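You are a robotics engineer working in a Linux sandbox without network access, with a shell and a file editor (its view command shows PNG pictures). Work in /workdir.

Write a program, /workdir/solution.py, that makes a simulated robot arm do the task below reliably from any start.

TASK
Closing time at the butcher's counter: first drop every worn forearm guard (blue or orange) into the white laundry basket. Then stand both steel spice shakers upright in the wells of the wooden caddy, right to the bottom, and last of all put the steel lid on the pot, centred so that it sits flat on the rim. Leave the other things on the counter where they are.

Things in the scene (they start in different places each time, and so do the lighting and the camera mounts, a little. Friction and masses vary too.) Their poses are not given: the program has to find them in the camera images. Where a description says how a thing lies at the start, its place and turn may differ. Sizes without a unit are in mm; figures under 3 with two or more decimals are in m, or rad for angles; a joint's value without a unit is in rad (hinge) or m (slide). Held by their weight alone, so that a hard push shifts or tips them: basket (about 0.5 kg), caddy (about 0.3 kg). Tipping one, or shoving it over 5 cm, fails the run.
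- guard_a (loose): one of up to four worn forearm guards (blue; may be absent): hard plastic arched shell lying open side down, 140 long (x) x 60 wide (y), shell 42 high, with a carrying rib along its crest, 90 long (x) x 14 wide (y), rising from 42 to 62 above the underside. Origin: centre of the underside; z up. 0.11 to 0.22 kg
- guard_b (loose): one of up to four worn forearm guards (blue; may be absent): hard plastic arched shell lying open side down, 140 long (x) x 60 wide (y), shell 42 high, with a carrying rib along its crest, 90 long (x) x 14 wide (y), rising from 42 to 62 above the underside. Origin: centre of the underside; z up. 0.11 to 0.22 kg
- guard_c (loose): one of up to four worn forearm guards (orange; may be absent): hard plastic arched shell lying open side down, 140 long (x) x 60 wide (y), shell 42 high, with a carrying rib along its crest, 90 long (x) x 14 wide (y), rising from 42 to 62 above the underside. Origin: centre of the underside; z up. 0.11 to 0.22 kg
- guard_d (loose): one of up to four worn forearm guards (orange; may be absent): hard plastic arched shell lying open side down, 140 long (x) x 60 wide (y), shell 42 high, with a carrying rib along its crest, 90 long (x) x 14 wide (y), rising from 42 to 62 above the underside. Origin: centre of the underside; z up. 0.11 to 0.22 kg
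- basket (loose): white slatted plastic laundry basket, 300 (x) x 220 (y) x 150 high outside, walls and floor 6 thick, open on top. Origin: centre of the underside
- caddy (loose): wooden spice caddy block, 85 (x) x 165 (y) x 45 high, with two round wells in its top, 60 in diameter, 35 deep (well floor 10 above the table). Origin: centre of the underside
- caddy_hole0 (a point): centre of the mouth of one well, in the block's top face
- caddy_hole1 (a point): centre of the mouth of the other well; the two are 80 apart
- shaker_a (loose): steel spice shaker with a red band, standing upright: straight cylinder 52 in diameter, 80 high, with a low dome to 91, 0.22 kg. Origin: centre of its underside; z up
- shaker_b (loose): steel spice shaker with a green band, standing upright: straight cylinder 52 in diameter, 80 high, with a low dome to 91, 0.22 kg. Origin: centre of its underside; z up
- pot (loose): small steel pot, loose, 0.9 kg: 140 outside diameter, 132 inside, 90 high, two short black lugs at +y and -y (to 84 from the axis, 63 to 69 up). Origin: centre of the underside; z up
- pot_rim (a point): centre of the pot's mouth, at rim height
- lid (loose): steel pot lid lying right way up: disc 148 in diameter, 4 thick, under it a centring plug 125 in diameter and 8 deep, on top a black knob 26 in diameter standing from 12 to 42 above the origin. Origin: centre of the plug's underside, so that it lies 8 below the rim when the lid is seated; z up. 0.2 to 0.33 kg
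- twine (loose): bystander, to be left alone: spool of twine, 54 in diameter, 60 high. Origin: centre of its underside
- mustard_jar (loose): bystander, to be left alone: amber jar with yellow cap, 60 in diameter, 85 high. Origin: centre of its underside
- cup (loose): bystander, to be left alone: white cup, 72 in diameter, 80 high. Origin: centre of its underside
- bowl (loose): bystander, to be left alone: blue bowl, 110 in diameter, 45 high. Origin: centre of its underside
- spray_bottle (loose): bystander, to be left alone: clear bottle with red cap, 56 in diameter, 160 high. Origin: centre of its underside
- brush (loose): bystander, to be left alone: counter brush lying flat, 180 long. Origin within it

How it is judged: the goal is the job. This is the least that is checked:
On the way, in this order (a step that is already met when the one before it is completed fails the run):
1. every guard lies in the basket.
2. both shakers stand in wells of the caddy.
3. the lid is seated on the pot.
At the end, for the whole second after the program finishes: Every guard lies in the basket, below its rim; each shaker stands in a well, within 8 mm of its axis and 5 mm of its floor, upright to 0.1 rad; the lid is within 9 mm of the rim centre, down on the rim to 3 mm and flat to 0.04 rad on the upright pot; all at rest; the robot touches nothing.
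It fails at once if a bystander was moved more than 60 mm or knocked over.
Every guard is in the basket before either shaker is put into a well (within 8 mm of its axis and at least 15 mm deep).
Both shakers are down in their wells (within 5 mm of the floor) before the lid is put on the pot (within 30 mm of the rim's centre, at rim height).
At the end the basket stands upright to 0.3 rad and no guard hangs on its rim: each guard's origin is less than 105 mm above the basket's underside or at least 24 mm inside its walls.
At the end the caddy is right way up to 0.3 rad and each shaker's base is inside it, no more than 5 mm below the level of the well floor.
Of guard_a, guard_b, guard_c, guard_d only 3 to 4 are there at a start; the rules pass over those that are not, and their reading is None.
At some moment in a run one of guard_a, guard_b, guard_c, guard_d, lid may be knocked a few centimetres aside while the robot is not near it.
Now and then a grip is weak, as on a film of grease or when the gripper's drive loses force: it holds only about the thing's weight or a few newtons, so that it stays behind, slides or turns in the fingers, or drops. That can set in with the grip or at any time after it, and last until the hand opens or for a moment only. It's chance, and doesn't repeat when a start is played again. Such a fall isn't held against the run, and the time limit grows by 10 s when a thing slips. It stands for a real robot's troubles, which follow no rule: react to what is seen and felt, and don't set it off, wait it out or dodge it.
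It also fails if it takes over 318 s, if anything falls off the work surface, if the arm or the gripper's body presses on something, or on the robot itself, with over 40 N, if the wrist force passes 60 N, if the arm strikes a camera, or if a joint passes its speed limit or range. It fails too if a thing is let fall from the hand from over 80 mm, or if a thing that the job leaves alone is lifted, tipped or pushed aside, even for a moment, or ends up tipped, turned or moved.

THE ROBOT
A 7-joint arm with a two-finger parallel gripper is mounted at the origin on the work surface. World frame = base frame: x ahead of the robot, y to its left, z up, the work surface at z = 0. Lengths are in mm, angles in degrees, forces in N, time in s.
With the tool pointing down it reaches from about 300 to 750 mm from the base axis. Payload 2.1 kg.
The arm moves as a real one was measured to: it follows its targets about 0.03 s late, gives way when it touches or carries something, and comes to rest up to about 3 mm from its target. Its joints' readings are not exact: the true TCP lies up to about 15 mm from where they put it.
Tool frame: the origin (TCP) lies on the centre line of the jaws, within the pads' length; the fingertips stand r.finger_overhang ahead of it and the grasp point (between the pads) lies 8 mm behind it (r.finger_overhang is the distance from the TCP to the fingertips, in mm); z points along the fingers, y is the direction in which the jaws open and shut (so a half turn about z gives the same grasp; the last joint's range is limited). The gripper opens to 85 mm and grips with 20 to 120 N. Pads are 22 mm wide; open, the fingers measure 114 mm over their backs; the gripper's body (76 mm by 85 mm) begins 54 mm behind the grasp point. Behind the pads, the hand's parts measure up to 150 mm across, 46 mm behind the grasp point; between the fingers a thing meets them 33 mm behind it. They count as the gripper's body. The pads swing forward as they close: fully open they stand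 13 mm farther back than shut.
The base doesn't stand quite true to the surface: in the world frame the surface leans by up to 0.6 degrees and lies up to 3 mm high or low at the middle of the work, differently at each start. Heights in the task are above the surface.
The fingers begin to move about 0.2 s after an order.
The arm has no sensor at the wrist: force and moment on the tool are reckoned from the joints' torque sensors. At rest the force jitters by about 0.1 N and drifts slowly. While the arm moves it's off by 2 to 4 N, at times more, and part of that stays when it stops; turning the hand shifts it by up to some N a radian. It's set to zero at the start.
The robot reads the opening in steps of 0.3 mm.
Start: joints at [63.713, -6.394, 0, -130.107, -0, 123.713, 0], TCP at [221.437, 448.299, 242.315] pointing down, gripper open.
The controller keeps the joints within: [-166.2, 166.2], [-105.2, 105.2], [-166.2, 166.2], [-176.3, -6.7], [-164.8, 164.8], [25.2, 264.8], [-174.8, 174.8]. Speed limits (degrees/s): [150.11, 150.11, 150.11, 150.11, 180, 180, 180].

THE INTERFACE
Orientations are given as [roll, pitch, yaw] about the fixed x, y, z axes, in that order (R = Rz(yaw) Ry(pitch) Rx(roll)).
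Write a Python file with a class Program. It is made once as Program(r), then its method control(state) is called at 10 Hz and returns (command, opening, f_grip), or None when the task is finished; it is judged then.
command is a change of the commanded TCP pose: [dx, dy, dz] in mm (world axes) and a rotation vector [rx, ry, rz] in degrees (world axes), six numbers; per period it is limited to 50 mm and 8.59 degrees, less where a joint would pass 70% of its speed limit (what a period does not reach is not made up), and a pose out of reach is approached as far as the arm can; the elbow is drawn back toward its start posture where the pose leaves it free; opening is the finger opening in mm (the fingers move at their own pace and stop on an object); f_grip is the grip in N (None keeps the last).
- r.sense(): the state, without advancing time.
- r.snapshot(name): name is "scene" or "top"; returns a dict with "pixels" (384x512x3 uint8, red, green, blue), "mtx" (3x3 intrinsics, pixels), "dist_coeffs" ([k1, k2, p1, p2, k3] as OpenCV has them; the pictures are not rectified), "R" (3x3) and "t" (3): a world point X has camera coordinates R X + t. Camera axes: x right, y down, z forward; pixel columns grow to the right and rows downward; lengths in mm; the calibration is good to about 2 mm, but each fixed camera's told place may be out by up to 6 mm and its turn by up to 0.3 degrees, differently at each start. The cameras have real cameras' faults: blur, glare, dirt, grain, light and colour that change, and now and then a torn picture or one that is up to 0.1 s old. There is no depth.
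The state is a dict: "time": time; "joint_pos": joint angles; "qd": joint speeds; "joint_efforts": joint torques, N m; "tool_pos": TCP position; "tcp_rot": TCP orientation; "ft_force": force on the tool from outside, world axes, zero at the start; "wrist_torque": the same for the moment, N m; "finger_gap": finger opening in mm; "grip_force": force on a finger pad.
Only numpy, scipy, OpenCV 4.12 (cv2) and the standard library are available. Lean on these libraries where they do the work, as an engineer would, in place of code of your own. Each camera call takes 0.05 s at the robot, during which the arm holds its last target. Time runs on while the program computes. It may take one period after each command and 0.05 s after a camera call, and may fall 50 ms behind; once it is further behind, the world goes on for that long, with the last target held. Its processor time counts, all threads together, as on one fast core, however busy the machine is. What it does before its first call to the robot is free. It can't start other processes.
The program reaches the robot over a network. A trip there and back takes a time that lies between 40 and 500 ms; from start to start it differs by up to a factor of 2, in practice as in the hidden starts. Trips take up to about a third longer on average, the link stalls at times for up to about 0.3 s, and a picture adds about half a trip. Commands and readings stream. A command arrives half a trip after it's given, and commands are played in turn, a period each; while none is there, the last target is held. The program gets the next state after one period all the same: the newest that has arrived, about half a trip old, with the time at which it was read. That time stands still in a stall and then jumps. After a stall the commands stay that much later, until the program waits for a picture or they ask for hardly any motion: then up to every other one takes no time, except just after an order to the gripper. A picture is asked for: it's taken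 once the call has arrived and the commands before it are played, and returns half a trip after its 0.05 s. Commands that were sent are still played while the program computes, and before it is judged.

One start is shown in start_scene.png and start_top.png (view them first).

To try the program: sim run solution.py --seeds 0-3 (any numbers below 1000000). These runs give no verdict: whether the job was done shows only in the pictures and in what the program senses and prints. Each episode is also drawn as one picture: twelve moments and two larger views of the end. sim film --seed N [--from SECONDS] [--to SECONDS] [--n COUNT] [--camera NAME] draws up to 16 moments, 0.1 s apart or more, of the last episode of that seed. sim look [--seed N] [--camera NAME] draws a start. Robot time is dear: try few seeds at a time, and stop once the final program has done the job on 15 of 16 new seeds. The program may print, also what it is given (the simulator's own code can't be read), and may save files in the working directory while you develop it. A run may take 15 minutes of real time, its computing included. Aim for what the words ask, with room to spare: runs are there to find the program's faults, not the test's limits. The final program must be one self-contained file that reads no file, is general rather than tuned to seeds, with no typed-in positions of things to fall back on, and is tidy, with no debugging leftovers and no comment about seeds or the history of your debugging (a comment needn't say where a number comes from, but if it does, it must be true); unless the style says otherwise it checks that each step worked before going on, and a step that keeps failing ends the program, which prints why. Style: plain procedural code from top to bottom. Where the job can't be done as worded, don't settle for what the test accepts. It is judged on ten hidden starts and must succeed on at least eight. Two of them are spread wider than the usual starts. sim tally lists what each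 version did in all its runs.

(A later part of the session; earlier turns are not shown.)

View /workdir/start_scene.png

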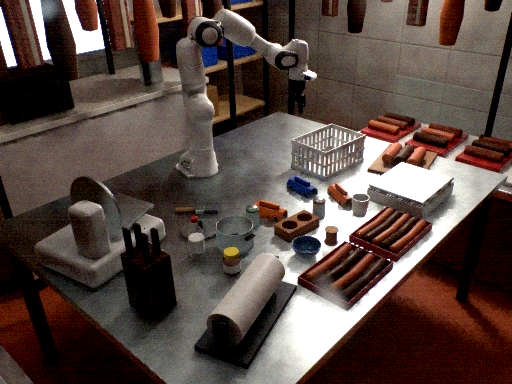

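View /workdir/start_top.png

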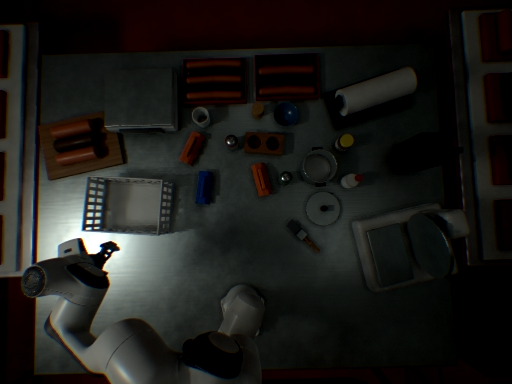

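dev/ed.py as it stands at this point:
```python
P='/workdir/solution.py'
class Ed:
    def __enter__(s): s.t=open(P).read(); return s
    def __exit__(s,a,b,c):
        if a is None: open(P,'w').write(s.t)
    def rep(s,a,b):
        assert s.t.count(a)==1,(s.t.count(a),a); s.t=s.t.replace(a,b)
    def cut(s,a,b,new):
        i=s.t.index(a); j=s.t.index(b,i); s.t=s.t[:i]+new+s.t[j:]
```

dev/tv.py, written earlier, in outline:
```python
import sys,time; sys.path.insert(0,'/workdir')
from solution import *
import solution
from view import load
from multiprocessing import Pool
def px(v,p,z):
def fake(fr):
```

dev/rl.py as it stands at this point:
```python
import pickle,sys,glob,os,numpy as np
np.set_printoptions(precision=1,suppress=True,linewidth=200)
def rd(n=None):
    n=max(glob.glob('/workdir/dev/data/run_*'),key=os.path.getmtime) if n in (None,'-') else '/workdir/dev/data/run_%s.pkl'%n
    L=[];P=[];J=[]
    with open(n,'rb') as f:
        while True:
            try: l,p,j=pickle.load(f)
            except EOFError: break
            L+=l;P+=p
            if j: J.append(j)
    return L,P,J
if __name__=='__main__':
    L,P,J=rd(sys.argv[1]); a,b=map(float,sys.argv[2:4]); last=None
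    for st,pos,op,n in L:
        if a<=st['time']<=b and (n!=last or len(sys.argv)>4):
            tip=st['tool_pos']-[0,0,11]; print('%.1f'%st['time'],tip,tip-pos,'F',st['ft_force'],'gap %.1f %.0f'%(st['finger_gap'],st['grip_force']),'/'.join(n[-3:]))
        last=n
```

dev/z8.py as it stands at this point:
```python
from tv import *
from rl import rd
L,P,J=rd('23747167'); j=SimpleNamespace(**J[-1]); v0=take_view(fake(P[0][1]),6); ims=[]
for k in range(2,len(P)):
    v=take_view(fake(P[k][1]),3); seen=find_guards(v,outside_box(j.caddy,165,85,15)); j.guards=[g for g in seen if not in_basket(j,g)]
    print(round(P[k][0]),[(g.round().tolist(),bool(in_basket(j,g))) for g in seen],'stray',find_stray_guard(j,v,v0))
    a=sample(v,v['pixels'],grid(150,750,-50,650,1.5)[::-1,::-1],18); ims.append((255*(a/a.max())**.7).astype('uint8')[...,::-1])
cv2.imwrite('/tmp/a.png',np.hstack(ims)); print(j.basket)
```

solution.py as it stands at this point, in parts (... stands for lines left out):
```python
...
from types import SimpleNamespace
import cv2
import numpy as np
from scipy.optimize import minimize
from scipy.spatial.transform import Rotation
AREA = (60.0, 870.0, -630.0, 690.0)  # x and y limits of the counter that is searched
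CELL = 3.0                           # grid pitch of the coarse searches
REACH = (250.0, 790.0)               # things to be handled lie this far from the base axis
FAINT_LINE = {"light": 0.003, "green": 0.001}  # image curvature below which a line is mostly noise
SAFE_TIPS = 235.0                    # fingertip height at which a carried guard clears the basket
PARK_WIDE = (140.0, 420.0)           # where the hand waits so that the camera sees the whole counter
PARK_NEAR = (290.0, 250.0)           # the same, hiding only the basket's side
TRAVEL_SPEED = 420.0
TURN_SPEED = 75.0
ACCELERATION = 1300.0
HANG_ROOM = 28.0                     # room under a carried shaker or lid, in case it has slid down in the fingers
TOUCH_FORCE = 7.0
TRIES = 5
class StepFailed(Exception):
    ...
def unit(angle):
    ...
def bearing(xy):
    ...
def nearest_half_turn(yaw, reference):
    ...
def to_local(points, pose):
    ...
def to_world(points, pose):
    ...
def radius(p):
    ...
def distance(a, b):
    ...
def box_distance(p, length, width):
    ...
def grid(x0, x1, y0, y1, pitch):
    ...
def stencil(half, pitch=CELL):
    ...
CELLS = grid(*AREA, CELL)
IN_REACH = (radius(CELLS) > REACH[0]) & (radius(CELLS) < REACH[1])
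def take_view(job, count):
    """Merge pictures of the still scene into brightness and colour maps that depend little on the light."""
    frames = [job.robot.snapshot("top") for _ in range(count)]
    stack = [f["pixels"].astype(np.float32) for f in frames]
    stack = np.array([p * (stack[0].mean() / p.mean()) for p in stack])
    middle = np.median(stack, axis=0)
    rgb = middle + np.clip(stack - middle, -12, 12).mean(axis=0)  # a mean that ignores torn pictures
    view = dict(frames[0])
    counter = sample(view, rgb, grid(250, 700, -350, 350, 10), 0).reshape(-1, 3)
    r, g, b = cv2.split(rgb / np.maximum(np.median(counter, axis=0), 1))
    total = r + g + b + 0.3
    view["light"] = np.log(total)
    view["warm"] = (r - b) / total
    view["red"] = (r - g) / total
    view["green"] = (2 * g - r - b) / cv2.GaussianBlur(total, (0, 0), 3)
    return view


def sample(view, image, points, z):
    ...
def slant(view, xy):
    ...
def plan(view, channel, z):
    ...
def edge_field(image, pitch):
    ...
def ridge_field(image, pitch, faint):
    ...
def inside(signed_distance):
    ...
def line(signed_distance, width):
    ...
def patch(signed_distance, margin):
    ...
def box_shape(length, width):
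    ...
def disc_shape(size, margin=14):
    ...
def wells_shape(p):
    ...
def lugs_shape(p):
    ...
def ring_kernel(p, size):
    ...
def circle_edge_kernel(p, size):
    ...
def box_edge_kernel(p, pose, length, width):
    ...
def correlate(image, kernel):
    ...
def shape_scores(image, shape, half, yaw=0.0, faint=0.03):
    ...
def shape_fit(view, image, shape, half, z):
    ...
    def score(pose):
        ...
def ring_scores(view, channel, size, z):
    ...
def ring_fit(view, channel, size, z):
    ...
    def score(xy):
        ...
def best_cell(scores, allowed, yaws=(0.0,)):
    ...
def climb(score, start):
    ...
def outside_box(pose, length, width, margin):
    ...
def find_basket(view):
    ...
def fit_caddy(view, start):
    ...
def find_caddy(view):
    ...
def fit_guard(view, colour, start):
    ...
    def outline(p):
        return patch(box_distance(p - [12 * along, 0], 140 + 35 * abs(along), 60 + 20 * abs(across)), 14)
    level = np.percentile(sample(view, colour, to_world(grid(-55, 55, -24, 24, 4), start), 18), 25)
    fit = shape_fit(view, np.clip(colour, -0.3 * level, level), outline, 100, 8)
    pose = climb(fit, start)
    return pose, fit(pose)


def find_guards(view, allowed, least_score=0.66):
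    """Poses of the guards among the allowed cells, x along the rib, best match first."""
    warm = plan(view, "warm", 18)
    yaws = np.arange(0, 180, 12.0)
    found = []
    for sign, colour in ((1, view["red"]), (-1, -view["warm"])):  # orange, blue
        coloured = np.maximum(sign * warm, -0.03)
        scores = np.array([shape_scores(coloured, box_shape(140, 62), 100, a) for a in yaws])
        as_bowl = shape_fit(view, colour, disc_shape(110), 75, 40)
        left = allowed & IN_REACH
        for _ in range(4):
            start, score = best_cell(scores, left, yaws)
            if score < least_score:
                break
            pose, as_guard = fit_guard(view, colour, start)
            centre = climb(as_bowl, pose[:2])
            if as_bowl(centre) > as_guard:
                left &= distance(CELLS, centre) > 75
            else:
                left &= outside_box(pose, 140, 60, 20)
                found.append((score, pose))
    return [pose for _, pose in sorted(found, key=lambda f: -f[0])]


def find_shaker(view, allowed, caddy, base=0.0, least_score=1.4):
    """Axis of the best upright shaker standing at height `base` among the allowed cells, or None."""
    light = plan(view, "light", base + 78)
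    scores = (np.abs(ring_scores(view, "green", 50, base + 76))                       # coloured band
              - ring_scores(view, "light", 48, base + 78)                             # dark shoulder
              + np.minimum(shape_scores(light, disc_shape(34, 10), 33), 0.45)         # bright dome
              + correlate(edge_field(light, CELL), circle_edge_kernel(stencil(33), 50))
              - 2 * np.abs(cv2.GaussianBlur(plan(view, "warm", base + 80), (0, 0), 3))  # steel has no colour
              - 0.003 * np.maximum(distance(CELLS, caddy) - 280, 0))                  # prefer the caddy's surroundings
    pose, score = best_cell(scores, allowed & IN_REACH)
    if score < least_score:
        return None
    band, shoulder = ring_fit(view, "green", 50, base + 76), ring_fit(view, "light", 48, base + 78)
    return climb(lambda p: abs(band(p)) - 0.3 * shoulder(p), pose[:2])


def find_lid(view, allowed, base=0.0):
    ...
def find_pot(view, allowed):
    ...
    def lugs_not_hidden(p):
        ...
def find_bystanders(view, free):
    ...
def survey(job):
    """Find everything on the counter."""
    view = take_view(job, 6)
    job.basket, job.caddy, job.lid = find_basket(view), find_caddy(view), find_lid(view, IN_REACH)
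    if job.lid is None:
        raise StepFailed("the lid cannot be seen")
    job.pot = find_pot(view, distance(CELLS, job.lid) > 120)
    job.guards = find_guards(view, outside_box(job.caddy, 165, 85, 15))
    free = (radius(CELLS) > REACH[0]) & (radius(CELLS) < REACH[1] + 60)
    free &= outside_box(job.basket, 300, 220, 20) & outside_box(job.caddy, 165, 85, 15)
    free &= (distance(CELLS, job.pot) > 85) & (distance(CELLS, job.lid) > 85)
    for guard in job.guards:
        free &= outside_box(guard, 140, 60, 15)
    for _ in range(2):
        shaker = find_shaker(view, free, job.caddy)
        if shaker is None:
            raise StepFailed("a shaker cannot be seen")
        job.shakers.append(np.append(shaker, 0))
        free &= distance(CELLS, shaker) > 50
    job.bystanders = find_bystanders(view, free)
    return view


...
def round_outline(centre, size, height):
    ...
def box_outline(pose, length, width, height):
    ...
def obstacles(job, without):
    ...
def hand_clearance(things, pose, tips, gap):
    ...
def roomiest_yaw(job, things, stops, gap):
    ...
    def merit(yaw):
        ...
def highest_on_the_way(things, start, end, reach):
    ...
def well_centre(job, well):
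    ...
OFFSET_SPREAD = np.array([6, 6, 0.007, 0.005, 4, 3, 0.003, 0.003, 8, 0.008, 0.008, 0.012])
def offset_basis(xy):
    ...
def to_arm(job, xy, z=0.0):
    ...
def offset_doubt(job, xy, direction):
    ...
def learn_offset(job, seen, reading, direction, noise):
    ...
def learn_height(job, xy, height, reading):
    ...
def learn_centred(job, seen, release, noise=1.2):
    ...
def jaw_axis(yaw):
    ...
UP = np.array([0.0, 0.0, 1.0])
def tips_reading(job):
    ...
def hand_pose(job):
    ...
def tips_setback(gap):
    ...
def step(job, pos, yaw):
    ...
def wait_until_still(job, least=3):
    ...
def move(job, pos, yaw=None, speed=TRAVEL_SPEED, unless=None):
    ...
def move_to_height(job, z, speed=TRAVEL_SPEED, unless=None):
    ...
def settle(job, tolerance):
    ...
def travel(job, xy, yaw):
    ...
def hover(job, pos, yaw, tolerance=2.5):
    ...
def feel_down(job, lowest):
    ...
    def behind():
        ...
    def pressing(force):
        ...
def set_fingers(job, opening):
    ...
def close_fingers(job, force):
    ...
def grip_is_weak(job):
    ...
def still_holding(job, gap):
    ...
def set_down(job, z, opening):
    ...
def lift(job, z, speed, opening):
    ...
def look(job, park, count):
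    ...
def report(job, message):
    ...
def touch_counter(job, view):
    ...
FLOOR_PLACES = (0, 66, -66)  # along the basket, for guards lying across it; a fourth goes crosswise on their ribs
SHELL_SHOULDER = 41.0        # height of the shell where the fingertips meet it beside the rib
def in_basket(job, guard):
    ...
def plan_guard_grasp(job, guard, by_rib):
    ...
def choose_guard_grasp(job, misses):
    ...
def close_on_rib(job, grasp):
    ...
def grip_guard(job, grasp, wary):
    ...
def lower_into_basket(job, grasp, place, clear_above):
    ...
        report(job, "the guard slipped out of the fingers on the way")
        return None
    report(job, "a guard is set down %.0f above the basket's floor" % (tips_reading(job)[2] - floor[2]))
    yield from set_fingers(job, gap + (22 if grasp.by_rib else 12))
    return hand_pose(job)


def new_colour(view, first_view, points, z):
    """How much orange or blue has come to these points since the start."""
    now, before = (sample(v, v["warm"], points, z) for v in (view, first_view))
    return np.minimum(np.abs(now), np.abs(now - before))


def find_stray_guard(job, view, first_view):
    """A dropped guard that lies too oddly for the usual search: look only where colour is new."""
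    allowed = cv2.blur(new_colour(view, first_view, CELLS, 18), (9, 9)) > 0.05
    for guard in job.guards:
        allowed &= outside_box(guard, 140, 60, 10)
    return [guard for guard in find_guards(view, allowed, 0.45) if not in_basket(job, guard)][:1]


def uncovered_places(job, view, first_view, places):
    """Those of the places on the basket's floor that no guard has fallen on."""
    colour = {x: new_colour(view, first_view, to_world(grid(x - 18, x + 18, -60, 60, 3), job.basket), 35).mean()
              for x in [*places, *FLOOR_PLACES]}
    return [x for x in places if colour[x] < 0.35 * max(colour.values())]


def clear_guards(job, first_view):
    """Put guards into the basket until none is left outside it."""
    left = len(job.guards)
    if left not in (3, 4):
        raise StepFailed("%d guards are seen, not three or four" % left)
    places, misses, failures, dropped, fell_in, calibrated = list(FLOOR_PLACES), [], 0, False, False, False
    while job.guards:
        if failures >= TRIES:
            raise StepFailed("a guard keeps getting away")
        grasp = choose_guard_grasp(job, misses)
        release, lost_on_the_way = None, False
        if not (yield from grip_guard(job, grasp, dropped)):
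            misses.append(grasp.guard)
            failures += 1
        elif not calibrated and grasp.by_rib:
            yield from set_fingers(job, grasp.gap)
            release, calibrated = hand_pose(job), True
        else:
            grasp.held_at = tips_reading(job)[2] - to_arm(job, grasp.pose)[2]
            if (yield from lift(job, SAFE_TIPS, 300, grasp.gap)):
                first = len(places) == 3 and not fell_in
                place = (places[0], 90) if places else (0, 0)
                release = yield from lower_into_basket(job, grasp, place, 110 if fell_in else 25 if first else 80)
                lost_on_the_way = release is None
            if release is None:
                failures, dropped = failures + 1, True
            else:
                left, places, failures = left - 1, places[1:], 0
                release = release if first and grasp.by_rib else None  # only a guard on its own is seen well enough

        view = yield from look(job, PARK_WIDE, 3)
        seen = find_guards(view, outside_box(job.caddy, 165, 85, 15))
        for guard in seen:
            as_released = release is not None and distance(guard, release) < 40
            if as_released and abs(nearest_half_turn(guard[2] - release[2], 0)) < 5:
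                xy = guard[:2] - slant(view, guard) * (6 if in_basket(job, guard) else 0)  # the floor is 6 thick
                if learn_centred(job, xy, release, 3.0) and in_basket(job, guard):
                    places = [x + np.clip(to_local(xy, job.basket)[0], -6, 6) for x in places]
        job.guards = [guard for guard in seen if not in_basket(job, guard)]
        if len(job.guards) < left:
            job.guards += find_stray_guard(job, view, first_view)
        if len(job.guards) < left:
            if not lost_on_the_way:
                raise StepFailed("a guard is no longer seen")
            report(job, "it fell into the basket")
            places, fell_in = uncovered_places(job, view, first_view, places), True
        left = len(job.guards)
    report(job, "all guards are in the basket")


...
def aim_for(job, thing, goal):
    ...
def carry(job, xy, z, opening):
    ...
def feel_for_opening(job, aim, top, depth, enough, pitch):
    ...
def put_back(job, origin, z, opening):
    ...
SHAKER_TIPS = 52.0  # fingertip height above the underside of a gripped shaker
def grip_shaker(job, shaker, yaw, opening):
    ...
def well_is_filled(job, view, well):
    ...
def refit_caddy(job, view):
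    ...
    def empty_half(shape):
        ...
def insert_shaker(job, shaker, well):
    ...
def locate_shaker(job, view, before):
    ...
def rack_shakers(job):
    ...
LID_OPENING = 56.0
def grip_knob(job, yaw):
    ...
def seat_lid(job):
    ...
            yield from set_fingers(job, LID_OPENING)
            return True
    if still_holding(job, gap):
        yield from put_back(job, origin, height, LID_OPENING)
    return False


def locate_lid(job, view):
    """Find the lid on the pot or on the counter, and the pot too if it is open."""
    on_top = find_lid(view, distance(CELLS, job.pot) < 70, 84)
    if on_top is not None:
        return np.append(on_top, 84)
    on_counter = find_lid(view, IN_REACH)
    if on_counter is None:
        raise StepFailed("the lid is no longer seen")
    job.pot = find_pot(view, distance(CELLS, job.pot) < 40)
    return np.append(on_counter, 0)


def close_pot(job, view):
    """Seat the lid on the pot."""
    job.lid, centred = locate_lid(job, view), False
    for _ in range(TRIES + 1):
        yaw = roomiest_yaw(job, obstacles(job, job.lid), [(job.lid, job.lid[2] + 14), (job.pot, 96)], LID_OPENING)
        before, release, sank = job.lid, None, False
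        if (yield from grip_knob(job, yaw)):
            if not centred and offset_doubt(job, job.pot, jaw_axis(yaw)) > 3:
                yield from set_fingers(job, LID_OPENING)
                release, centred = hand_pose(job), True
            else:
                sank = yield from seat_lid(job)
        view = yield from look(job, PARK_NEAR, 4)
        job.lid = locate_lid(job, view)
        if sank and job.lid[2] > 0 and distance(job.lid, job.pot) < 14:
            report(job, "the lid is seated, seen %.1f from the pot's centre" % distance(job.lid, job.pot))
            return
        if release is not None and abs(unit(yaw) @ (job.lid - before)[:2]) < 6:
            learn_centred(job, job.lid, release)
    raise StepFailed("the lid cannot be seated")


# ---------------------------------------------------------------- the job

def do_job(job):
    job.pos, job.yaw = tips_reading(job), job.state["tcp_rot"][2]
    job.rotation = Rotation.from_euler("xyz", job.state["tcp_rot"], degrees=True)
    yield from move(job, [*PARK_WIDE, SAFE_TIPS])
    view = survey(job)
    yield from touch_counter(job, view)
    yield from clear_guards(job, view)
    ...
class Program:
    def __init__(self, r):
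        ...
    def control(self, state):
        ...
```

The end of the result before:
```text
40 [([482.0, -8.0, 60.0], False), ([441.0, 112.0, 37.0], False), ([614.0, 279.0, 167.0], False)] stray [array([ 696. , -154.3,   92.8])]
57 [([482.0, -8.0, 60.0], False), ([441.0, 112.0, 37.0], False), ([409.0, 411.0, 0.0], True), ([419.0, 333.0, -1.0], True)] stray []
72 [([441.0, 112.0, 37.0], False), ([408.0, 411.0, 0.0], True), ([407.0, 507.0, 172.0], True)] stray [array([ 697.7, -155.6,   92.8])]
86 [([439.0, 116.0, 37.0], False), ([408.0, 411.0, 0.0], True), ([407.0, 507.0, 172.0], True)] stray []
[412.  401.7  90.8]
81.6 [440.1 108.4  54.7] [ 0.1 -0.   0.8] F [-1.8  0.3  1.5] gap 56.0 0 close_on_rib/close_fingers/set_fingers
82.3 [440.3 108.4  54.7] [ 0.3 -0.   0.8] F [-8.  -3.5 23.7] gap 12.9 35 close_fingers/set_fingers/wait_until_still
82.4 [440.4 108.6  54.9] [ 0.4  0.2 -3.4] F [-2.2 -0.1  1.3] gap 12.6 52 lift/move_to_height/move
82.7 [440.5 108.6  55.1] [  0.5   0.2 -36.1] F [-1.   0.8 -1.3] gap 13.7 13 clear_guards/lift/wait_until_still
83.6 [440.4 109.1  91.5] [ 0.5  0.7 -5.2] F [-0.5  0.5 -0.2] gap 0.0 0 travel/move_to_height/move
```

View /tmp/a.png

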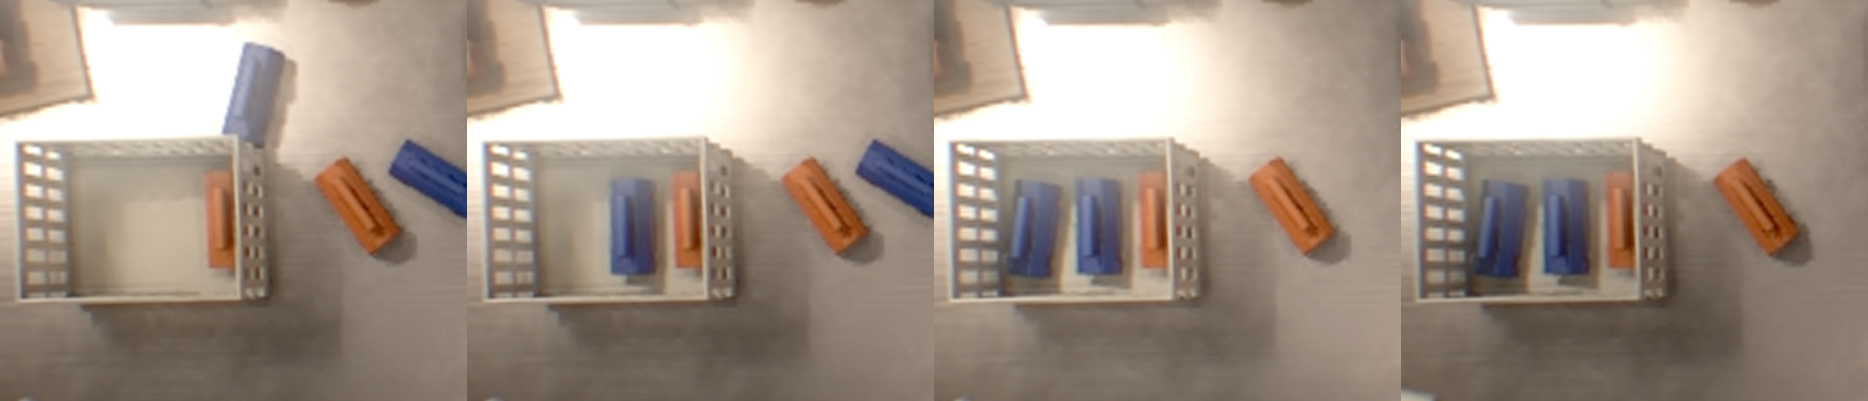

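```bash
cd /workdir/dev; python3 - <<'E'
from ed import Ed
with Ed() as e:
    e.cut("def new_colour","def uncovered_places",'''def new_colour(view, first_view, points, z):
    """Orange or blue at points that had hardly any at the start, whatever the light has done since."""
    now, before = (np.abs(sample(v, v["warm"], points, z)) for v in (view, first_view))
    return np.maximum(now - 2 * cv2.dilate(before, np.ones((3, 3))), 0)


def find_faint_guards(job, view, first_view, expected):
    """Guards that lie too oddly or show too faintly for the usual search: look only where one was last seen
    or where colour is new."""
    allowed = cv2.blur(new_colour(view, first_view, CELLS, 18), (9, 9)) > 0.05
    for guard in expected:
        allowed |= distance(CELLS, guard) < 15
    for guard in job.guards:
        allowed &= outside_box(guard, 140, 60, 10)
    return [guard for guard in find_guards(view, allowed, 0.45) if not in_basket(job, guard)]


''')
    e.rep('''        job.guards = [guard for guard in seen if not in_basket(job, guard)]
        if len(job.guards) < left:
            job.guards += find_stray_guard(job, view, first_view)
''','''        untouched = [guard for guard in job.guards if guard is not grasp.guard]
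        job.guards = [guard for guard in seen if not in_basket(job, guard)]
        if len(job.guards) < left:
            job.guards += find_faint_guards(job, view, first_view, untouched)[:left - len(job.guards)]
''')
    e.rep("def locate_lid",'''def take_lid_off(job, spot):
    """Bring the gripped lid from the pot to a free spot on the counter."""
    aim = aim_for(job, job.lid, spot)
    height = aim[2] + max(highest_on_the_way(obstacles(job, job.lid), job.lid, spot, 86), 90) + HANG_ROOM
    if (yield from carry(job, aim, height, LID_OPENING)):
        yield from set_down(job, aim[2] - 8, LID_OPENING)


def locate_lid''')
    e.cut("def close_pot","# ---------------------------------------------------------------- the job",'''def close_pot(job, view):
    """Seat the lid on the pot. One that lies on it askew is first taken off, so that the pot can be seen again."""
    job.lid = locate_lid(job, view)
    free_spot, centred = job.lid, False
    for _ in range(TRIES + 1):
        yaw = roomiest_yaw(job, obstacles(job, job.lid), [(job.lid, job.lid[2] + 14), (job.pot, 96)], LID_OPENING)
        before, release, sank = job.lid, None, False
        if (yield from grip_knob(job, yaw)):
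            if job.lid[2] > 0:
                yield from take_lid_off(job, free_spot)
            elif not centred and offset_doubt(job, job.pot, jaw_axis(yaw)) > 3:
                yield from set_fingers(job, LID_OPENING)
                release, centred = hand_pose(job), True
            else:
                sank = yield from seat_lid(job)
        view = yield from look(job, PARK_NEAR, 4)
        job.lid = locate_lid(job, view)
        if sank and job.lid[2] > 0 and distance(job.lid, job.pot) < 12:
            report(job, "the lid is seated, seen %.1f from where the pot's centre was" % distance(job.lid, job.pot))
            return
        if release is not None and abs(unit(yaw) @ (job.lid - before)[:2]) < 6:
            learn_centred(job, job.lid, release)
    raise StepFailed("the lid cannot be seated")


''')
    e.rep("    obstacles_dummy","") if 0 else None
E
python3 z8.py
cat > z9.py <<'E'
from tv import *
from rl import rd
import glob,re
def scores(v,caddy):
    warm=plan(v,'warm',18); yaws=np.arange(0,180,12.); out=[]
    for sign,colour in ((1,v['red']),(-1,-v['warm'])):
        sc=np.array([shape_scores(np.maximum(sign*warm,-.03),box_shape(140,62),100,a) for a in yaws]); left=IN_REACH&outside_box(caddy,165,85,15); ab=shape_fit(v,colour,disc_shape(110),75,40)
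        for _ in range(5):
            st,s=best_cell(sc,left,yaws)
            if s<.5: break
            p,g=fit_guard(v,colour,st); c=climb(ab,p[:2])
            if ab(c)>g: left&=distance(CELLS,c)>75; out.append((s,g,ab(c),'bowl',*p[:2],sign))
            else: left&=outside_box(p,140,60,20); out.append((s,g,ab(c),'g',*p[:2],sign))
    return out
def one(a):
    if isinstance(a,int):
        v=take_view(fake(load(a)['top']),3); return [(a,)+o for o in scores(v,find_caddy(v))]
    L,P,J=rd(a); j=J[0]; r=[]
    for t,f in P[:5]:
        r+=[(a,)+o for o in scores(take_view(fake(f),3),j['caddy']) if box_distance(to_local(np.array(o[4:6]),j['basket']),300,220)>0]
    return r
R=sum(Pool(4).map(one,list(range(64))+[re.findall(r'\d+',f)[0] for f in glob.glob('data/run_*') if len(rd(re.findall(r'\d+',f)[0])[2])>1]),[])
G=sorted([r for r in R if r[4]=='g'],key=lambda r:r[1])
print(np.histogram([r[1] for r in G],np.arange(.5,1.01,.05)))
for r in G:
    if .58<r[1]<.78: print(r[0],np.array(r[1:4]),np.round(r[5:]))
print('bowl',[(r[0],np.array(r[1:4]),np.round(r[5:])) for r in R if r[4]=='bowl' and r[1]>.66 and r[3]-r[2]<.12])
print('min margin guard over bowl',min(r[2]-r[3] for r in G if r[1]>.7))
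E
python3 z9.py
```

```text
(array([ 32,  24,   8,   0,   2,   2,  35, 164, 278,  10]), array([0.5, 0.6, 0.6, 0.7, 0.7, 0.8, 0.8, 0.9, 0.9, 1. , 1. ]))
22853146 [0.6 0.6 0.5] [ 656. -431.    1.]
22853146 [0.6 0.6 0.5] [ 656. -431.    1.]
22853146 [0.6 0.6 0.5] [ 656. -431.    1.]
22853146 [0.6 0.6 0.5] [ 656. -430.    1.]
22853146 [0.6 0.6 0.5] [ 656. -430.    1.]
50 [0.6 0.5 0.4] [ 640. -445.    1.]
28 [0.6 0.7 0.4] [111. 612.   1.]
35 [0.6 0.6 0.4] [ 622. -477.    1.]
23595991 [0.6 0.7 0.6] [548. 307.  -1.]
23747167 [0.6 0.7 0.5] [614. 282.  -1.]
23553390 [0.6 0.7 0.5] [614. 282.  -1.]
24 [0.6 0.7 0.3] [ 549. -535.    1.]
23747167 [0.6 0.7 0.5] [614. 280.  -1.]
23553390 [0.6 0.7 0.5] [614. 280.  -1.]
23321648 [0.7 0.7 0.5] [ 692. -110.    1.]
23747167 [0.7 0.9 0.4] [614. 279.  -1.]
23595991 [0.8 0.9 0.5] [569. 298.  -1.]
38 [0.8 1.  0.4] [473. 120.  -1.]
bowl []
min margin guard over bowl 0.23982987400211342
Traceback (most recent call last):
  File "/workdir/dev/z8.py", line 6, in <module>
    print(round(P[k][0]),[(g.round().tolist(),bool(in_basket(j,g))) for g in seen],'stray',find_stray_guard(j,v,v0))
                                                                                           ^^^^^^^^^^^^^^^^
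NameError: name 'find_stray_guard' is not defined. Did you mean: 'find_faint_guards'?
```

```bash
cd /workdir/dev; python3 - <<'E'
from ed import Ed
with Ed() as e:
    e.rep('''    counter = sample(view, rgb, grid(250, 700, -350, 350, 10), 0).reshape(-1, 3)
    r, g, b = cv2.split(rgb / np.maximum(np.median(counter, axis=0), 1))
''','''    grey = np.maximum(np.median(sample(view, rgb, grid(250, 700, -350, 350, 10), 0), axis=(0, 1)), 1)
    r, g, b = cv2.split(rgb / grey)
    view["light"] = np.log(r + g + b + 0.3)
    white = (np.percentile(rgb, 99.9, axis=(0, 1)) / grey).min().astype(np.float32)
    r, g, b = np.minimum([r, g, b], white)  # so that burnt-out glare has no colour
''')
    e.rep('''    view["light"] = np.log(total)\n''','')
E
sed -i 's/if .58<r\[1\]<.78: print(r\[0\],np.array(r\[1:4\]),/if .56<r[1]<.8 or r[1]>.66 and r[2]<.85 or r[1]<.66 and r[2]>.7: print(r[0],"%.2f %.2f %.2f"%r[1:4],/' z9.py; python3 z9.py
cat > z10.py <<'E'
from tv import *
from rl import rd
ims=[]
for n,k in (('23747167',0),('23595991',3),('23595991',4),('23321648',2)):
    L,P,J=rd(n); v=take_view(fake(P[k][1]),3); g=grid(300,800,-250,450,1.5)[::-1,::-1]
    ims.append(np.vstack([sample(v,v['pixels'],g,18)[...,::-1],np.dstack([np.clip(128+600*sample(v,v['warm'],g,18),0,255).astype('uint8')]*3)]))
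cv2.imwrite('/tmp/a.png',np.hstack(ims))
E
python3 z10.py
```

View /tmp/a.png

```text
(array([ 33,  23,   4,   0,   1,   6,  37, 163, 278,  10]), array([0.5, 0.6, 0.6, 0.7, 0.7, 0.8, 0.8, 0.9, 0.9, 1. , 1. ]))
4 0.56 0.58 0.36 [ 664. -438.    1.]
23553390 0.57 0.58 0.42 [ 644. -452.    1.]
22665119 0.57 0.62 0.44 [ 657. -439.    1.]
22664884 0.57 0.58 0.49 [ 664. -414.    1.]
23747167 0.57 0.56 0.41 [ 644. -453.    1.]
22664884 0.57 0.59 0.50 [ 664. -415.    1.]
22664884 0.57 0.64 0.51 [ 666. -416.    1.]
22664884 0.57 0.59 0.50 [ 665. -415.    1.]
0 0.57 0.61 0.50 [ 668. -418.    1.]
22664884 0.57 0.59 0.50 [ 665. -416.    1.]
23747167 0.57 0.58 0.41 [ 643. -453.    1.]
23747167 0.58 0.56 0.41 [ 643. -453.    1.]
23747167 0.58 0.57 0.40 [ 642. -452.    1.]
23747167 0.58 0.58 0.40 [ 643. -452.    1.]
23553390 0.58 0.58 0.40 [ 643. -452.    1.]
22853146 0.58 0.62 0.53 [ 657. -431.    1.]
22853146 0.58 0.64 0.54 [ 656. -430.    1.]
22853146 0.58 0.62 0.54 [ 656. -431.    1.]
22853146 0.58 0.61 0.53 [ 656. -431.    1.]
22853146 0.59 0.60 0.53 [ 656. -430.    1.]
50 0.60 0.49 0.38 [ 640. -445.    1.]
28 0.63 0.64 0.39 [112. 613.   1.]
35 0.63 0.65 0.38 [ 622. -477.    1.]
23595991 0.64 0.67 0.58 [548. 307.  -1.]
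24 0.64 0.69 0.30 [ 549. -535.    1.]
23321648 0.71 0.69 0.45 [ 692. -110.    1.]
23595991 0.75 0.86 0.55 [569. 298.  -1.]
38 0.77 0.97 0.41 [473. 120.  -1.]
23747167 0.79 0.94 0.46 [613. 277.  -1.]
23747167 0.79 0.93 0.46 [612. 276.  -1.]
23553390 0.79 0.93 0.46 [612. 276.  -1.]
23553390 0.80 0.93 0.45 [612. 275.  -1.]
bowl []
min margin guard over bowl 0.23982987400211342
```

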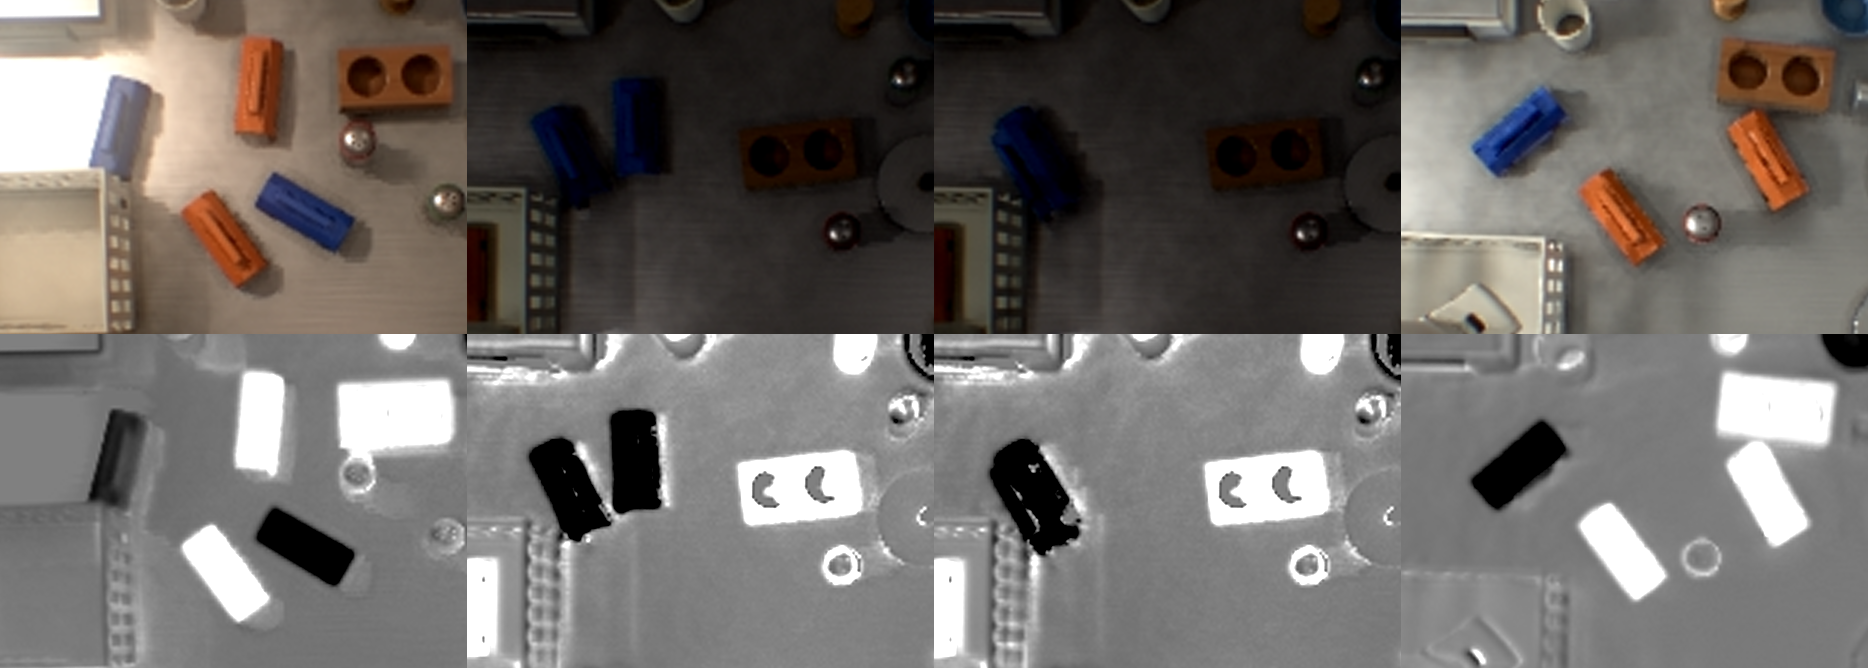

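```bash
cd /workdir/dev; python3 - <<'E'
from ed import Ed
with Ed() as e:
    e.cut('''    view["light"] = np.log(r + g''','    return view','''    total = r + g + b + 0.3
    unburnt = np.clip((245 - rgb.min(axis=2)) / 30, 0, 1)  # burnt-out glare tells nothing about colour
    view["light"] = np.log(total)
    view["warm"] = unburnt * (r - b) / total
    view["red"] = unburnt * (r - g) / total
    view["green"] = unburnt * (2 * g - r - b) / cv2.GaussianBlur(total, (0, 0), 3)
''')
    e.rep("least_score=0.66","least_score=0.72")
    e.rep("            if score < least_score:\n                break\n            pose, as_guard","            if score < least_score - 0.17:\n                break\n            pose, as_guard")
    e.rep('''                left &= outside_box(pose, 140, 60, 20)
                found.append((score, pose))
    return [pose for _, pose in sorted(found, key=lambda f: -f[0])]''','''                left &= outside_box(pose, 140, 60, 20) & (distance(CELLS, start) > 30)
                found.append(((score + as_guard) / 2, pose))
    return [pose for score, pose in sorted(found, key=lambda f: -f[0]) if score > least_score]''')
    e.rep("        for _ in range(4):\n            start","        for _ in range(5):\n            start")
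    e.rep("find_guards(view, allowed, 0.45)","find_guards(view, allowed, 0.55)")
E
sed -i 's/if .56<r\[1\]<.8 or r\[1\]>.66 and r\[2\]<.85 or r\[1\]<.66 and r\[2\]>.7:/if .62<(r[1]+r[2])\/2<.86:/' z9.py; python3 z9.py; python3 tv.py | sort -n | awk '{printf "%s:%s ",$1,$2}'; sed -i 's/find_stray_guard(j,v,v0)/find_faint_guards(j,v,v0,[])/' z8.py; python3 z8.py; cd ..; python3 -m pyflakes solution.py; awk 'length>120' solution.py
```

```bash
cd /workdir; sed -n '/^def survey/,$p' solution.py | head -420
```

```text
(array([ 33,  23,   4,   0,   1,   7,  36, 163, 278,  10]), array([0.5, 0.6, 0.6, 0.7, 0.7, 0.8, 0.8, 0.9, 0.9, 1. , 1. ]))
28 0.63 0.65 0.38 [111. 612.   1.]
35 0.63 0.65 0.38 [ 622. -477.    1.]
23595991 0.64 0.67 0.58 [548. 307.  -1.]
24 0.64 0.69 0.30 [ 549. -535.    1.]
23321648 0.71 0.69 0.45 [ 692. -110.    1.]
23595991 0.75 0.86 0.55 [569. 298.  -1.]
23747167 0.76 0.92 0.52 [614. 280.  -1.]
23553390 0.78 0.90 0.42 [612. 275.  -1.]
23747167 0.78 0.90 0.42 [612. 275.  -1.]
23747167 0.79 0.90 0.42 [612. 275.  -1.]
23553390 0.79 0.90 0.42 [612. 275.  -1.]
23321717 0.82 0.87 0.46 [420.  31.  -1.]
22664884 0.83 0.86 0.53 [485. 170.   1.]
bowl []
min margin guard over bowl 0.23982987400211342
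0:3 1:3 2:3 3:3 4:3 5:4 6:3 7:4 8:3 9:4 10:4 11:3 12:4 13:3 14:4 15:4 16:4 17:4 18:3 19:3 20:4 21:3 22:4 23:3 24:4 25:3 26:4 27:4 28:4 29:3 30:4 31:4 32:3 33:4 34:4 35:3 36:3 37:3 38:3 39:3 40:3 41:4 42:4 43:4 44:3 45:3 46:3 47:4 48:3 49:4 50:4 51:4 52:3 53:4 54:3 55:3 56:3 57:4 58:3 59:3 60:4 61:4 62:3 63:4 40 [([482.0, -8.0, 60.0], False), ([441.0, 112.0, 37.0], False), ([614.0, 280.0, 166.0], False)] stray []
57 [([482.0, -8.0, 60.0], False), ([441.0, 112.0, 37.0], False), ([409.0, 411.0, 0.0], True)] stray []
72 [([441.0, 112.0, 37.0], False), ([408.0, 411.0, 0.0], True), ([407.0, 507.0, 172.0], True)] stray []
86 [([439.0, 116.0, 37.0], False), ([408.0, 411.0, 0.0], True), ([407.0, 507.0, 172.0], True)] stray []
[412.  401.7  90.8]
    scores = ring_scores(view, "light", 153, base + 6) + shape_scores(plan(view, "light", base + 28), disc_shape(27), 33)
    outline, knob = ring_fit(view, "light", 153, base + 6), shape_fit(view, view["light"], disc_shape(27), 33, base + 28)
    pose, score = best_cell([rings - shape_scores(light, lugs_shape, 100, a, 0.05) for a in yaws], allowed & IN_REACH, yaws)
        way = {(i, well): distance(shaker, well_centre(job, well)) for i, shaker in enumerate(job.shakers) for well in wells}
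        self.job = SimpleNamespace(robot=r, state=None, opening=85.0, grip=40.0, shakers=[], filled=[], just_centred=False,
```

```text
def survey(job):
    """Find everything on the counter."""
    view = take_view(job, 6)
    job.basket, job.caddy, job.lid = find_basket(view), find_caddy(view), find_lid(view, IN_REACH)
    if job.lid is None:
        raise StepFailed("the lid cannot be seen")
    job.pot = find_pot(view, distance(CELLS, job.lid) > 120)
    job.guards = find_guards(view, outside_box(job.caddy, 165, 85, 15))
    free = (radius(CELLS) > REACH[0]) & (radius(CELLS) < REACH[1] + 60)
    free &= outside_box(job.basket, 300, 220, 20) & outside_box(job.caddy, 165, 85, 15)
    free &= (distance(CELLS, job.pot) > 85) & (distance(CELLS, job.lid) > 85)
    for guard in job.guards:
        free &= outside_box(guard, 140, 60, 15)
    for _ in range(2):
        shaker = find_shaker(view, free, job.caddy)
        if shaker is None:
            raise StepFailed("a shaker cannot be seen")
        job.shakers.append(np.append(shaker, 0))
        free &= distance(CELLS, shaker) > 50
    job.bystanders = find_bystanders(view, free)
    return view


# ---------------------------------------------------------------- clearances
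# An obstacle is (outline points, height).

def round_outline(centre, size, height):
    return centre[:2] + size / 2 * unit(np.arange(0, 360, 10.0)).T, height


def box_outline(pose, length, width, height):
    t = np.linspace(-0.5, 0.5, 41)
    sides = [np.stack([t, np.full_like(t, s)], -1) for s in (-0.5, 0.5)]
    return to_world(np.vstack(sides + [side[:, ::-1] for side in sides]) * [length, width], pose), height


def obstacles(job, without):
    """All known things except the one that stands at `without`."""
    things = [box_outline(job.basket, 300, 220, 150), box_outline(job.caddy, 165, 85, 45),
              round_outline(job.pot, 150, 90), round_outline(job.lid, 148, 12)]
    things += [box_outline(guard, 140, 60, 55) for guard in job.guards]
    things += [round_outline(shaker, 52, 88) for shaker in job.shakers]
    things += [round_outline(well_centre(job, well), 52, 98) for well in job.filled]
    return [t for t in things if distance(t[0].mean(axis=0), without) > 20] + job.bystanders


def hand_clearance(things, pose, tips, gap):
    """Least sideways room around the hand with its fingertips at height `tips`."""
    room = 60.0
    for outline, height in things:
        rise = height - tips
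        if rise > 62:
            size = 80, max(gap + 66, 138)  # body and knuckles
        elif rise > 28:
            size = 42, gap + 66            # finger links
        elif rise > -6:
            size = 24, gap + 30            # fingers
        else:
            continue
        room = min(room, box_distance(to_local(outline, pose), *size).min())
    return room


def roomiest_yaw(job, things, stops, gap):
    """A hand yaw with ample room at all the stops (xy, fingertip height); of those, the one best calibrated."""
    ahead = bearing(stops[0][0])

    def merit(yaw):
        room = min(hand_clearance(things, np.array([*xy[:2], yaw]), tips, gap) for xy, tips in stops)
        return min(room, 28) - 2 * offset_doubt(job, stops[-1][0], jaw_axis(yaw)) - 0.01 * abs(yaw - ahead)
    return max(ahead + np.arange(-90, 90, 7.5), key=merit)


def highest_on_the_way(things, start, end, reach):
    """Height of the tallest thing within `reach` of the straight way from start to end."""
    way = np.linspace(start[:2], end[:2], 30)[:, None]
    return max([height for outline, height in things if distance(way, outline).min() < reach], default=0.0)


def well_centre(job, well):
    return to_world([well, 0], job.caddy)


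# ---------------------------------------------------------------- camera to arm
# The arm's reading at a place is the camera's position plus a smooth offset, kept by a Kalman filter:
# shift (2), turn, scale, radial and tangential shift, shear (2), height and slope (2).

OFFSET_SPREAD = np.array([6, 6, 0.007, 0.005, 4, 3, 0.003, 0.003, 8, 0.008, 0.008, 0.012])


def offset_basis(xy):
    x, y = xy[0] - 500, xy[1]
    c, s = unit(bearing(xy))
    return np.array([[1, 0, -y, x, c, -s, x, y, 0, 0, 0, 0],
                     [0, 1, x, y, s, c, -y, x, 0, 0, 0, 0],
                     [0, 0, 0, 0, 0, 0, 0, 0, 1, x, y, np.hypot(xy[0], xy[1]) - 500]])


def to_arm(job, xy, z=0.0):
    return np.array([xy[0], xy[1], z]) + offset_basis(xy) @ job.offset


def offset_doubt(job, xy, direction):
    row = direction @ offset_basis(xy)
    return np.sqrt(row @ job.offset_cov @ row)


def learn_offset(job, seen, reading, direction, noise):
    """Take in that along `direction` the point `seen` is at the arm's `reading`. False if that is implausible."""
    row = direction @ offset_basis(seen)
    surprise = direction @ (reading - to_arm(job, seen, seen[2]))
    if abs(surprise) > 3.5 * np.sqrt(row @ job.offset_cov @ row + noise ** 2):
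        if abs(surprise) > 15:
            return False
        job.offset_cov = job.offset_cov + np.diag(OFFSET_SPREAD ** 2) / 4  # the filter was too sure of itself
    gain = job.offset_cov @ row / (row @ job.offset_cov @ row + noise ** 2)
    job.offset = job.offset + gain * surprise
    job.offset_cov = job.offset_cov - np.outer(gain, row @ job.offset_cov)
    return True


def learn_height(job, xy, height, reading):
    """Take in that a surface of known height at xy was felt at the arm's height `reading`."""
    return learn_offset(job, np.append(xy[:2], height), reading * UP, UP, 1.2)


def learn_centred(job, seen, release, noise=1.2):
    """Take in that a thing let go at the hand pose `release` (x, y, yaw) stands on the jaws' centre line."""
    return learn_offset(job, np.append(seen[:2], 0), np.append(release[:2], 0), jaw_axis(release[2]), noise)


def jaw_axis(yaw):
    return np.append(unit(yaw + 90), 0)


UP = np.array([0.0, 0.0, 1.0])


# ---------------------------------------------------------------- motion
# Positions here are those of the shut fingertips, in the arm's own readings, with the hand pointing down.

def tips_reading(job):
    return job.state["tool_pos"] - job.robot.finger_overhang * UP


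def hand_pose(job):
    return np.append(job.state["tool_pos"][:2], job.yaw)


def tips_setback(gap):
    """How far the fingertips stand behind their shut position at this opening."""
    return 13.0 * (gap / 85.0) ** 2.5


def step(job, pos, yaw):
    """Command a pose for one period. True if a new reading has come in meanwhile."""
    rotation = Rotation.from_euler("xyz", [180, 0, yaw], degrees=True)
    command = np.concatenate([pos - job.pos, (rotation * job.rotation.inv()).as_rotvec(degrees=True)])
    job.pos, job.yaw, job.rotation = np.array(pos, float), yaw, rotation
    before = job.state["time"]
    yield command, job.opening, job.grip
    return job.state["time"] > before


def wait_until_still(job, least=3):
    """Hold until at least `least` new readings have come and neither hand nor fingers move any more."""
    readings = 0
    for _ in range(30):
        before = job.state
        if (yield from step(job, job.pos, job.yaw)):
            readings += 1
            moved = np.linalg.norm(job.state["tool_pos"] - before["tool_pos"])
            turned = abs(nearest_half_turn(job.state["tcp_rot"][2] - before["tcp_rot"][2], 0))
            fingers = abs(job.state["finger_gap"] - before["finger_gap"])
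            if readings >= least and moved < 0.4 and turned < 0.2 and fingers < 0.5:
                return


def move(job, pos, yaw=None, speed=TRAVEL_SPEED, unless=None):
    """Straight move with a smooth start and stop, broken off once `unless(job)` holds."""
    start, start_yaw = job.pos, job.yaw
    way, turn = np.asarray(pos) - start, 0.0 if yaw is None else yaw - start_yaw
    length = np.linalg.norm(way)
    if max(radius(start), radius(start + way)) > 690:  # the elbow swings fast near full stretch
        speed = min(speed, 300)
    duration = np.pi * max(length / speed / 2, abs(turn) / TURN_SPEED / 2, np.sqrt(length / ACCELERATION / 2))
    count = max(int(np.ceil(duration * 10)), 1)
    for share in (1 - np.cos(np.pi * np.arange(1, count + 1) / count)) / 2:
        if unless and unless(job):
            return
        yield from step(job, start + share * way, start_yaw + share * turn)


def move_to_height(job, z, speed=TRAVEL_SPEED, unless=None):
    yield from move(job, [*job.pos[:2], z], speed=speed, unless=unless)


def settle(job, tolerance):
    """In free air, come to rest and make up for what the arm lacks to its target."""
    goal = job.pos
    for _ in range(3):
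        yield from wait_until_still(job)
        rotation = Rotation.from_euler("xyz", job.state["tcp_rot"], degrees=True)
        miss, twist = np.linalg.norm(goal - tips_reading(job)), np.degrees((rotation * job.rotation.inv()).magnitude())
        if miss < tolerance and twist < 0.7:
            return
        job.pos = tips_reading(job)
        if twist >= 0.7:
            job.rotation = rotation
        yield from move(job, goal, speed=100)
    yield from wait_until_still(job)
    if np.linalg.norm(goal - tips_reading(job)) > 8:
        raise StepFailed("the arm cannot reach %s" % goal.round())


def travel(job, xy, yaw):
    """Go up, then across to above xy."""
    if job.pos[2] < SAFE_TIPS - 1:
        yield from move_to_height(job, SAFE_TIPS)
    yield from move(job, [xy[0], xy[1], SAFE_TIPS], yaw)


def hover(job, pos, yaw, tolerance=2.5):
    """Come to rest at pos, from above."""
    yield from travel(job, pos, yaw)
    yield from settle(job, 4)
    yield from move_to_height(job, pos[2], speed=300)
    yield from settle(job, tolerance)


def feel_down(job, lowest):
    """From rest, go down slowly to `lowest`. The height at which something is met, or None.

    The command never runs more than `lead` ahead of the readings, which bounds the force however late
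    they come. The arm is softer the farther it reaches, so the lead may grow with the reach.
    """
    start, slack = tips_reading(job), job.pos[2] - tips_reading(job)[2]
    lead = np.interp(radius(start), [300, 650], [5.0, 10.0])
    force_at_rest = job.state["ft_force"][2]
    heights = []

    def behind():
        return tips_reading(job)[2] + slack - job.pos[2]

    def pressing(force):
        return job.state["ft_force"][2] - force_at_rest > force

    while True:
        now = tips_reading(job)
        z = min(job.pos[2], max(lowest, job.pos[2] - lead / 3.5, now[2] + slack - lead))
        xy = job.pos[:2] + np.clip(0.15 * (start[:2] - now[:2]), -0.2, 0.2) * (z < job.pos[2])
        if (yield from step(job, np.array([*xy, z]), job.yaw)):
            heights.append(tips_reading(job)[2])
        stopped = len(heights) > 7 and heights[-5] - heights[-1] < 0.5
        if pressing(TOUCH_FORCE) or stopped and behind() > 3.5:
            yield from wait_until_still(job, least=2)
            if pressing(TOUCH_FORCE - 2) or behind() > 3:  # else it was only a glancing touch
                height = tips_reading(job)[2]
                yield from move_to_height(job, height + slack)
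                return height
        elif job.pos[2] <= lowest and (behind() < 1 or stopped):
            return None


def set_fingers(job, opening):
    """Wait for the fingers to reach an opening or to stop on something, and return the gap."""
    job.opening = opening
    for _ in range(20):
        yield from step(job, job.pos, job.yaw)
        if abs(job.state["finger_gap"] - opening) < 1.5 or opening == 0 and job.state["grip_force"] > 0.6 * job.grip:
            break
    yield from wait_until_still(job, least=1)
    return job.state["finger_gap"]


def close_fingers(job, force):
    """Close and return the gap. A grip that is felt to be weak is opened and taken again."""
    opening, job.grip = job.opening, force
    gap = yield from set_fingers(job, 0)
    if gap > 5 and grip_is_weak(job):
        report(job, "the grip feels weak: gripping again")
        yield from set_fingers(job, opening)
        gap = yield from set_fingers(job, 0)
    return gap


def grip_is_weak(job):
    return job.state["grip_force"] < 0.3 * job.grip


def still_holding(job, gap):
    return job.state["finger_gap"] > gap - 5


def set_down(job, z, opening):
    """Lower the held thing straight down to about the hand height z, and let go."""
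    if job.pos[2] > z + 70:
        yield from move_to_height(job, z + 70, speed=150)
    yield from wait_until_still(job, least=2)
    yield from feel_down(job, z - 3)
    yield from set_fingers(job, opening)


def lift(job, z, speed, opening):
    """Raise the gripped thing to the hand height z. False if the grip gave way; then the hand is empty."""
    start, gap = job.pos[2], job.state["finger_gap"]
    yield from move_to_height(job, z, speed, unless=grip_is_weak)
    broken_off = job.pos[2] < z - 0.01
    yield from wait_until_still(job)
    if not still_holding(job, gap):
        report(job, "it slipped out of the fingers")
        return False
    if broken_off or grip_is_weak(job):
        report(job, "the grip is giving way: setting it down")
        yield from set_down(job, start, opening)
        return False
    return True


def look(job, park, count):
    """Move out of the camera's way and take a view."""
    yield from travel(job, park, np.clip(job.yaw, bearing(park) - 110, bearing(park) + 110))
    return take_view(job, count)


def report(job, message):
    print("%5.1f s  %s" % (job.state["time"], message))


# ---------------------------------------------------------------- the counter's height

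def touch_counter(job, view):
    """Touch a bare spot near the guards to learn the height of the counter in the arm's readings."""
    gx, gy = np.gradient(cv2.GaussianBlur(plan(view, "light", 0), (0, 0), 1))
    busy = cv2.dilate(np.hypot(gx, gy), np.ones((25, 25)))[::5, ::5]
    spots = CELLS[::5, ::5]
    room = np.min([distance(spots[:, :, None], outline).min(axis=2) - (45 if height > 70 else 0)
                   for outline, height in obstacles(job, [0, 0])], axis=0)
    allowed = (radius(spots) > 310) & (radius(spots) < 620) & (box_distance(to_local(spots, job.basket), 300, 220) > 0)
    allowed &= (distance(spots, job.pot) > 100) & (distance(spots, job.lid) > 100)
    centre = np.mean([thing[:2] for thing in job.guards + job.shakers], axis=0)
    merit = np.minimum(room, 70) - 300 * busy - 0.05 * distance(spots, centre)
    spot = spots[allowed][np.argmax(merit[allowed])]
    job.opening = 0
    yield from hover(job, np.array([*spot, 24]), roomiest_yaw(job, obstacles(job, spot), [(spot, 0)], 0), 4)
    height = yield from feel_down(job, -28)
    if height is None or not learn_height(job, spot, 0, height):
        raise StepFailed("the counter was not felt where it should be")
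    report(job, "the counter is felt at %.1f" % height)


# ---------------------------------------------------------------- guards

FLOOR_PLACES = (0, 66, -66)  # along the basket, for guards lying across it; a fourth goes crosswise on their ribs
SHELL_SHOULDER = 41.0        # height of the shell where the fingertips meet it beside the rib


def in_basket(job, guard):
    ends = to_world([[-55, 0], [55, 0]], guard)
    return box_distance(to_local(ends, job.basket), 288, 208).max() < 20


def plan_guard_grasp(job, guard, by_rib):
    """The grasp with most room: by the rib, or around the whole shell of a guard that may have rolled over."""
    things = obstacles(job, guard)
    doubt = offset_doubt(job, guard, jaw_axis(guard[2]))
    tips = 47 if by_rib else 18
    grasps = []
    for along in (0, -12, 12, -24, 24):
        for aside in (0, -8, 8, -16, 16, -22, 22) if by_rib else (0,):
            gap = min(36 + 2 * abs(aside) + 4 * doubt, 85) if by_rib else 85
            pose = np.array([*to_world([along, aside], guard), nearest_half_turn(guard[2], bearing(guard))])
            room = hand_clearance(things, pose, tips, gap)
            merit = min(room, 8 + 2 * doubt) - 0.2 * abs(along) - 0.4 * abs(aside)
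            grasps.append(SimpleNamespace(guard=guard, by_rib=by_rib, pose=pose, tips=tips, gap=gap, doubt=doubt,
                                          room=room, merit=merit))
    return max(grasps, key=lambda grasp: grasp.merit)


def choose_guard_grasp(job, misses):
    """The roomiest grasp of all. Where a guard lies on after a miss, rib and shell are tried in turn."""
    grasps = []
    for guard in job.guards:
        grasp = plan_guard_grasp(job, guard, True)
        if sum(distance(guard, miss) < 18 for miss in misses) % 2:
            around_shell = plan_guard_grasp(job, guard, False)
            grasp = around_shell if around_shell.room > -3 else grasp
        grasps.append(grasp)
    return max(grasps, key=lambda grasp: grasp.room)


def close_on_rib(job, grasp):
    """Close, a little higher or lower if the first height was wrong. True if the rib is between the fingers."""
    gap = yield from close_fingers(job, 50)
    if not 10 < gap < 19:
        yield from set_fingers(job, grasp.gap)
        if gap > 10:
            yield from move_to_height(job, job.pos[2] + 7)
        else:
            yield from feel_down(job, job.pos[2] - 7)
        gap = yield from close_fingers(job, 50)
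    if 10 < gap < 19 and offset_doubt(job, grasp.pose, UP) > 2.5:
        yield from set_fingers(job, 21)
        shell = yield from feel_down(job, job.pos[2] - 22)
        if shell is None:
            return False
        learn_height(job, grasp.pose, SHELL_SHOULDER, shell)
        yield from move_to_height(job, job.pos[2] + 4)
        gap = yield from close_fingers(job, 50)
    return 10 < gap < 19


def grip_guard(job, grasp, wary):
    """Close on a guard; if `wary`, it may lie higher than on the counter. True if it is between the fingers."""
    job.opening = grasp.gap
    target = to_arm(job, grasp.pose, grasp.tips)
    yield from hover(job, target + ((115 if wary else 72) - grasp.tips) * UP, grasp.pose[2])
    met = yield from feel_down(job, target[2])
    if met is not None:
        if grasp.by_rib and met > target[2] + 6:
```

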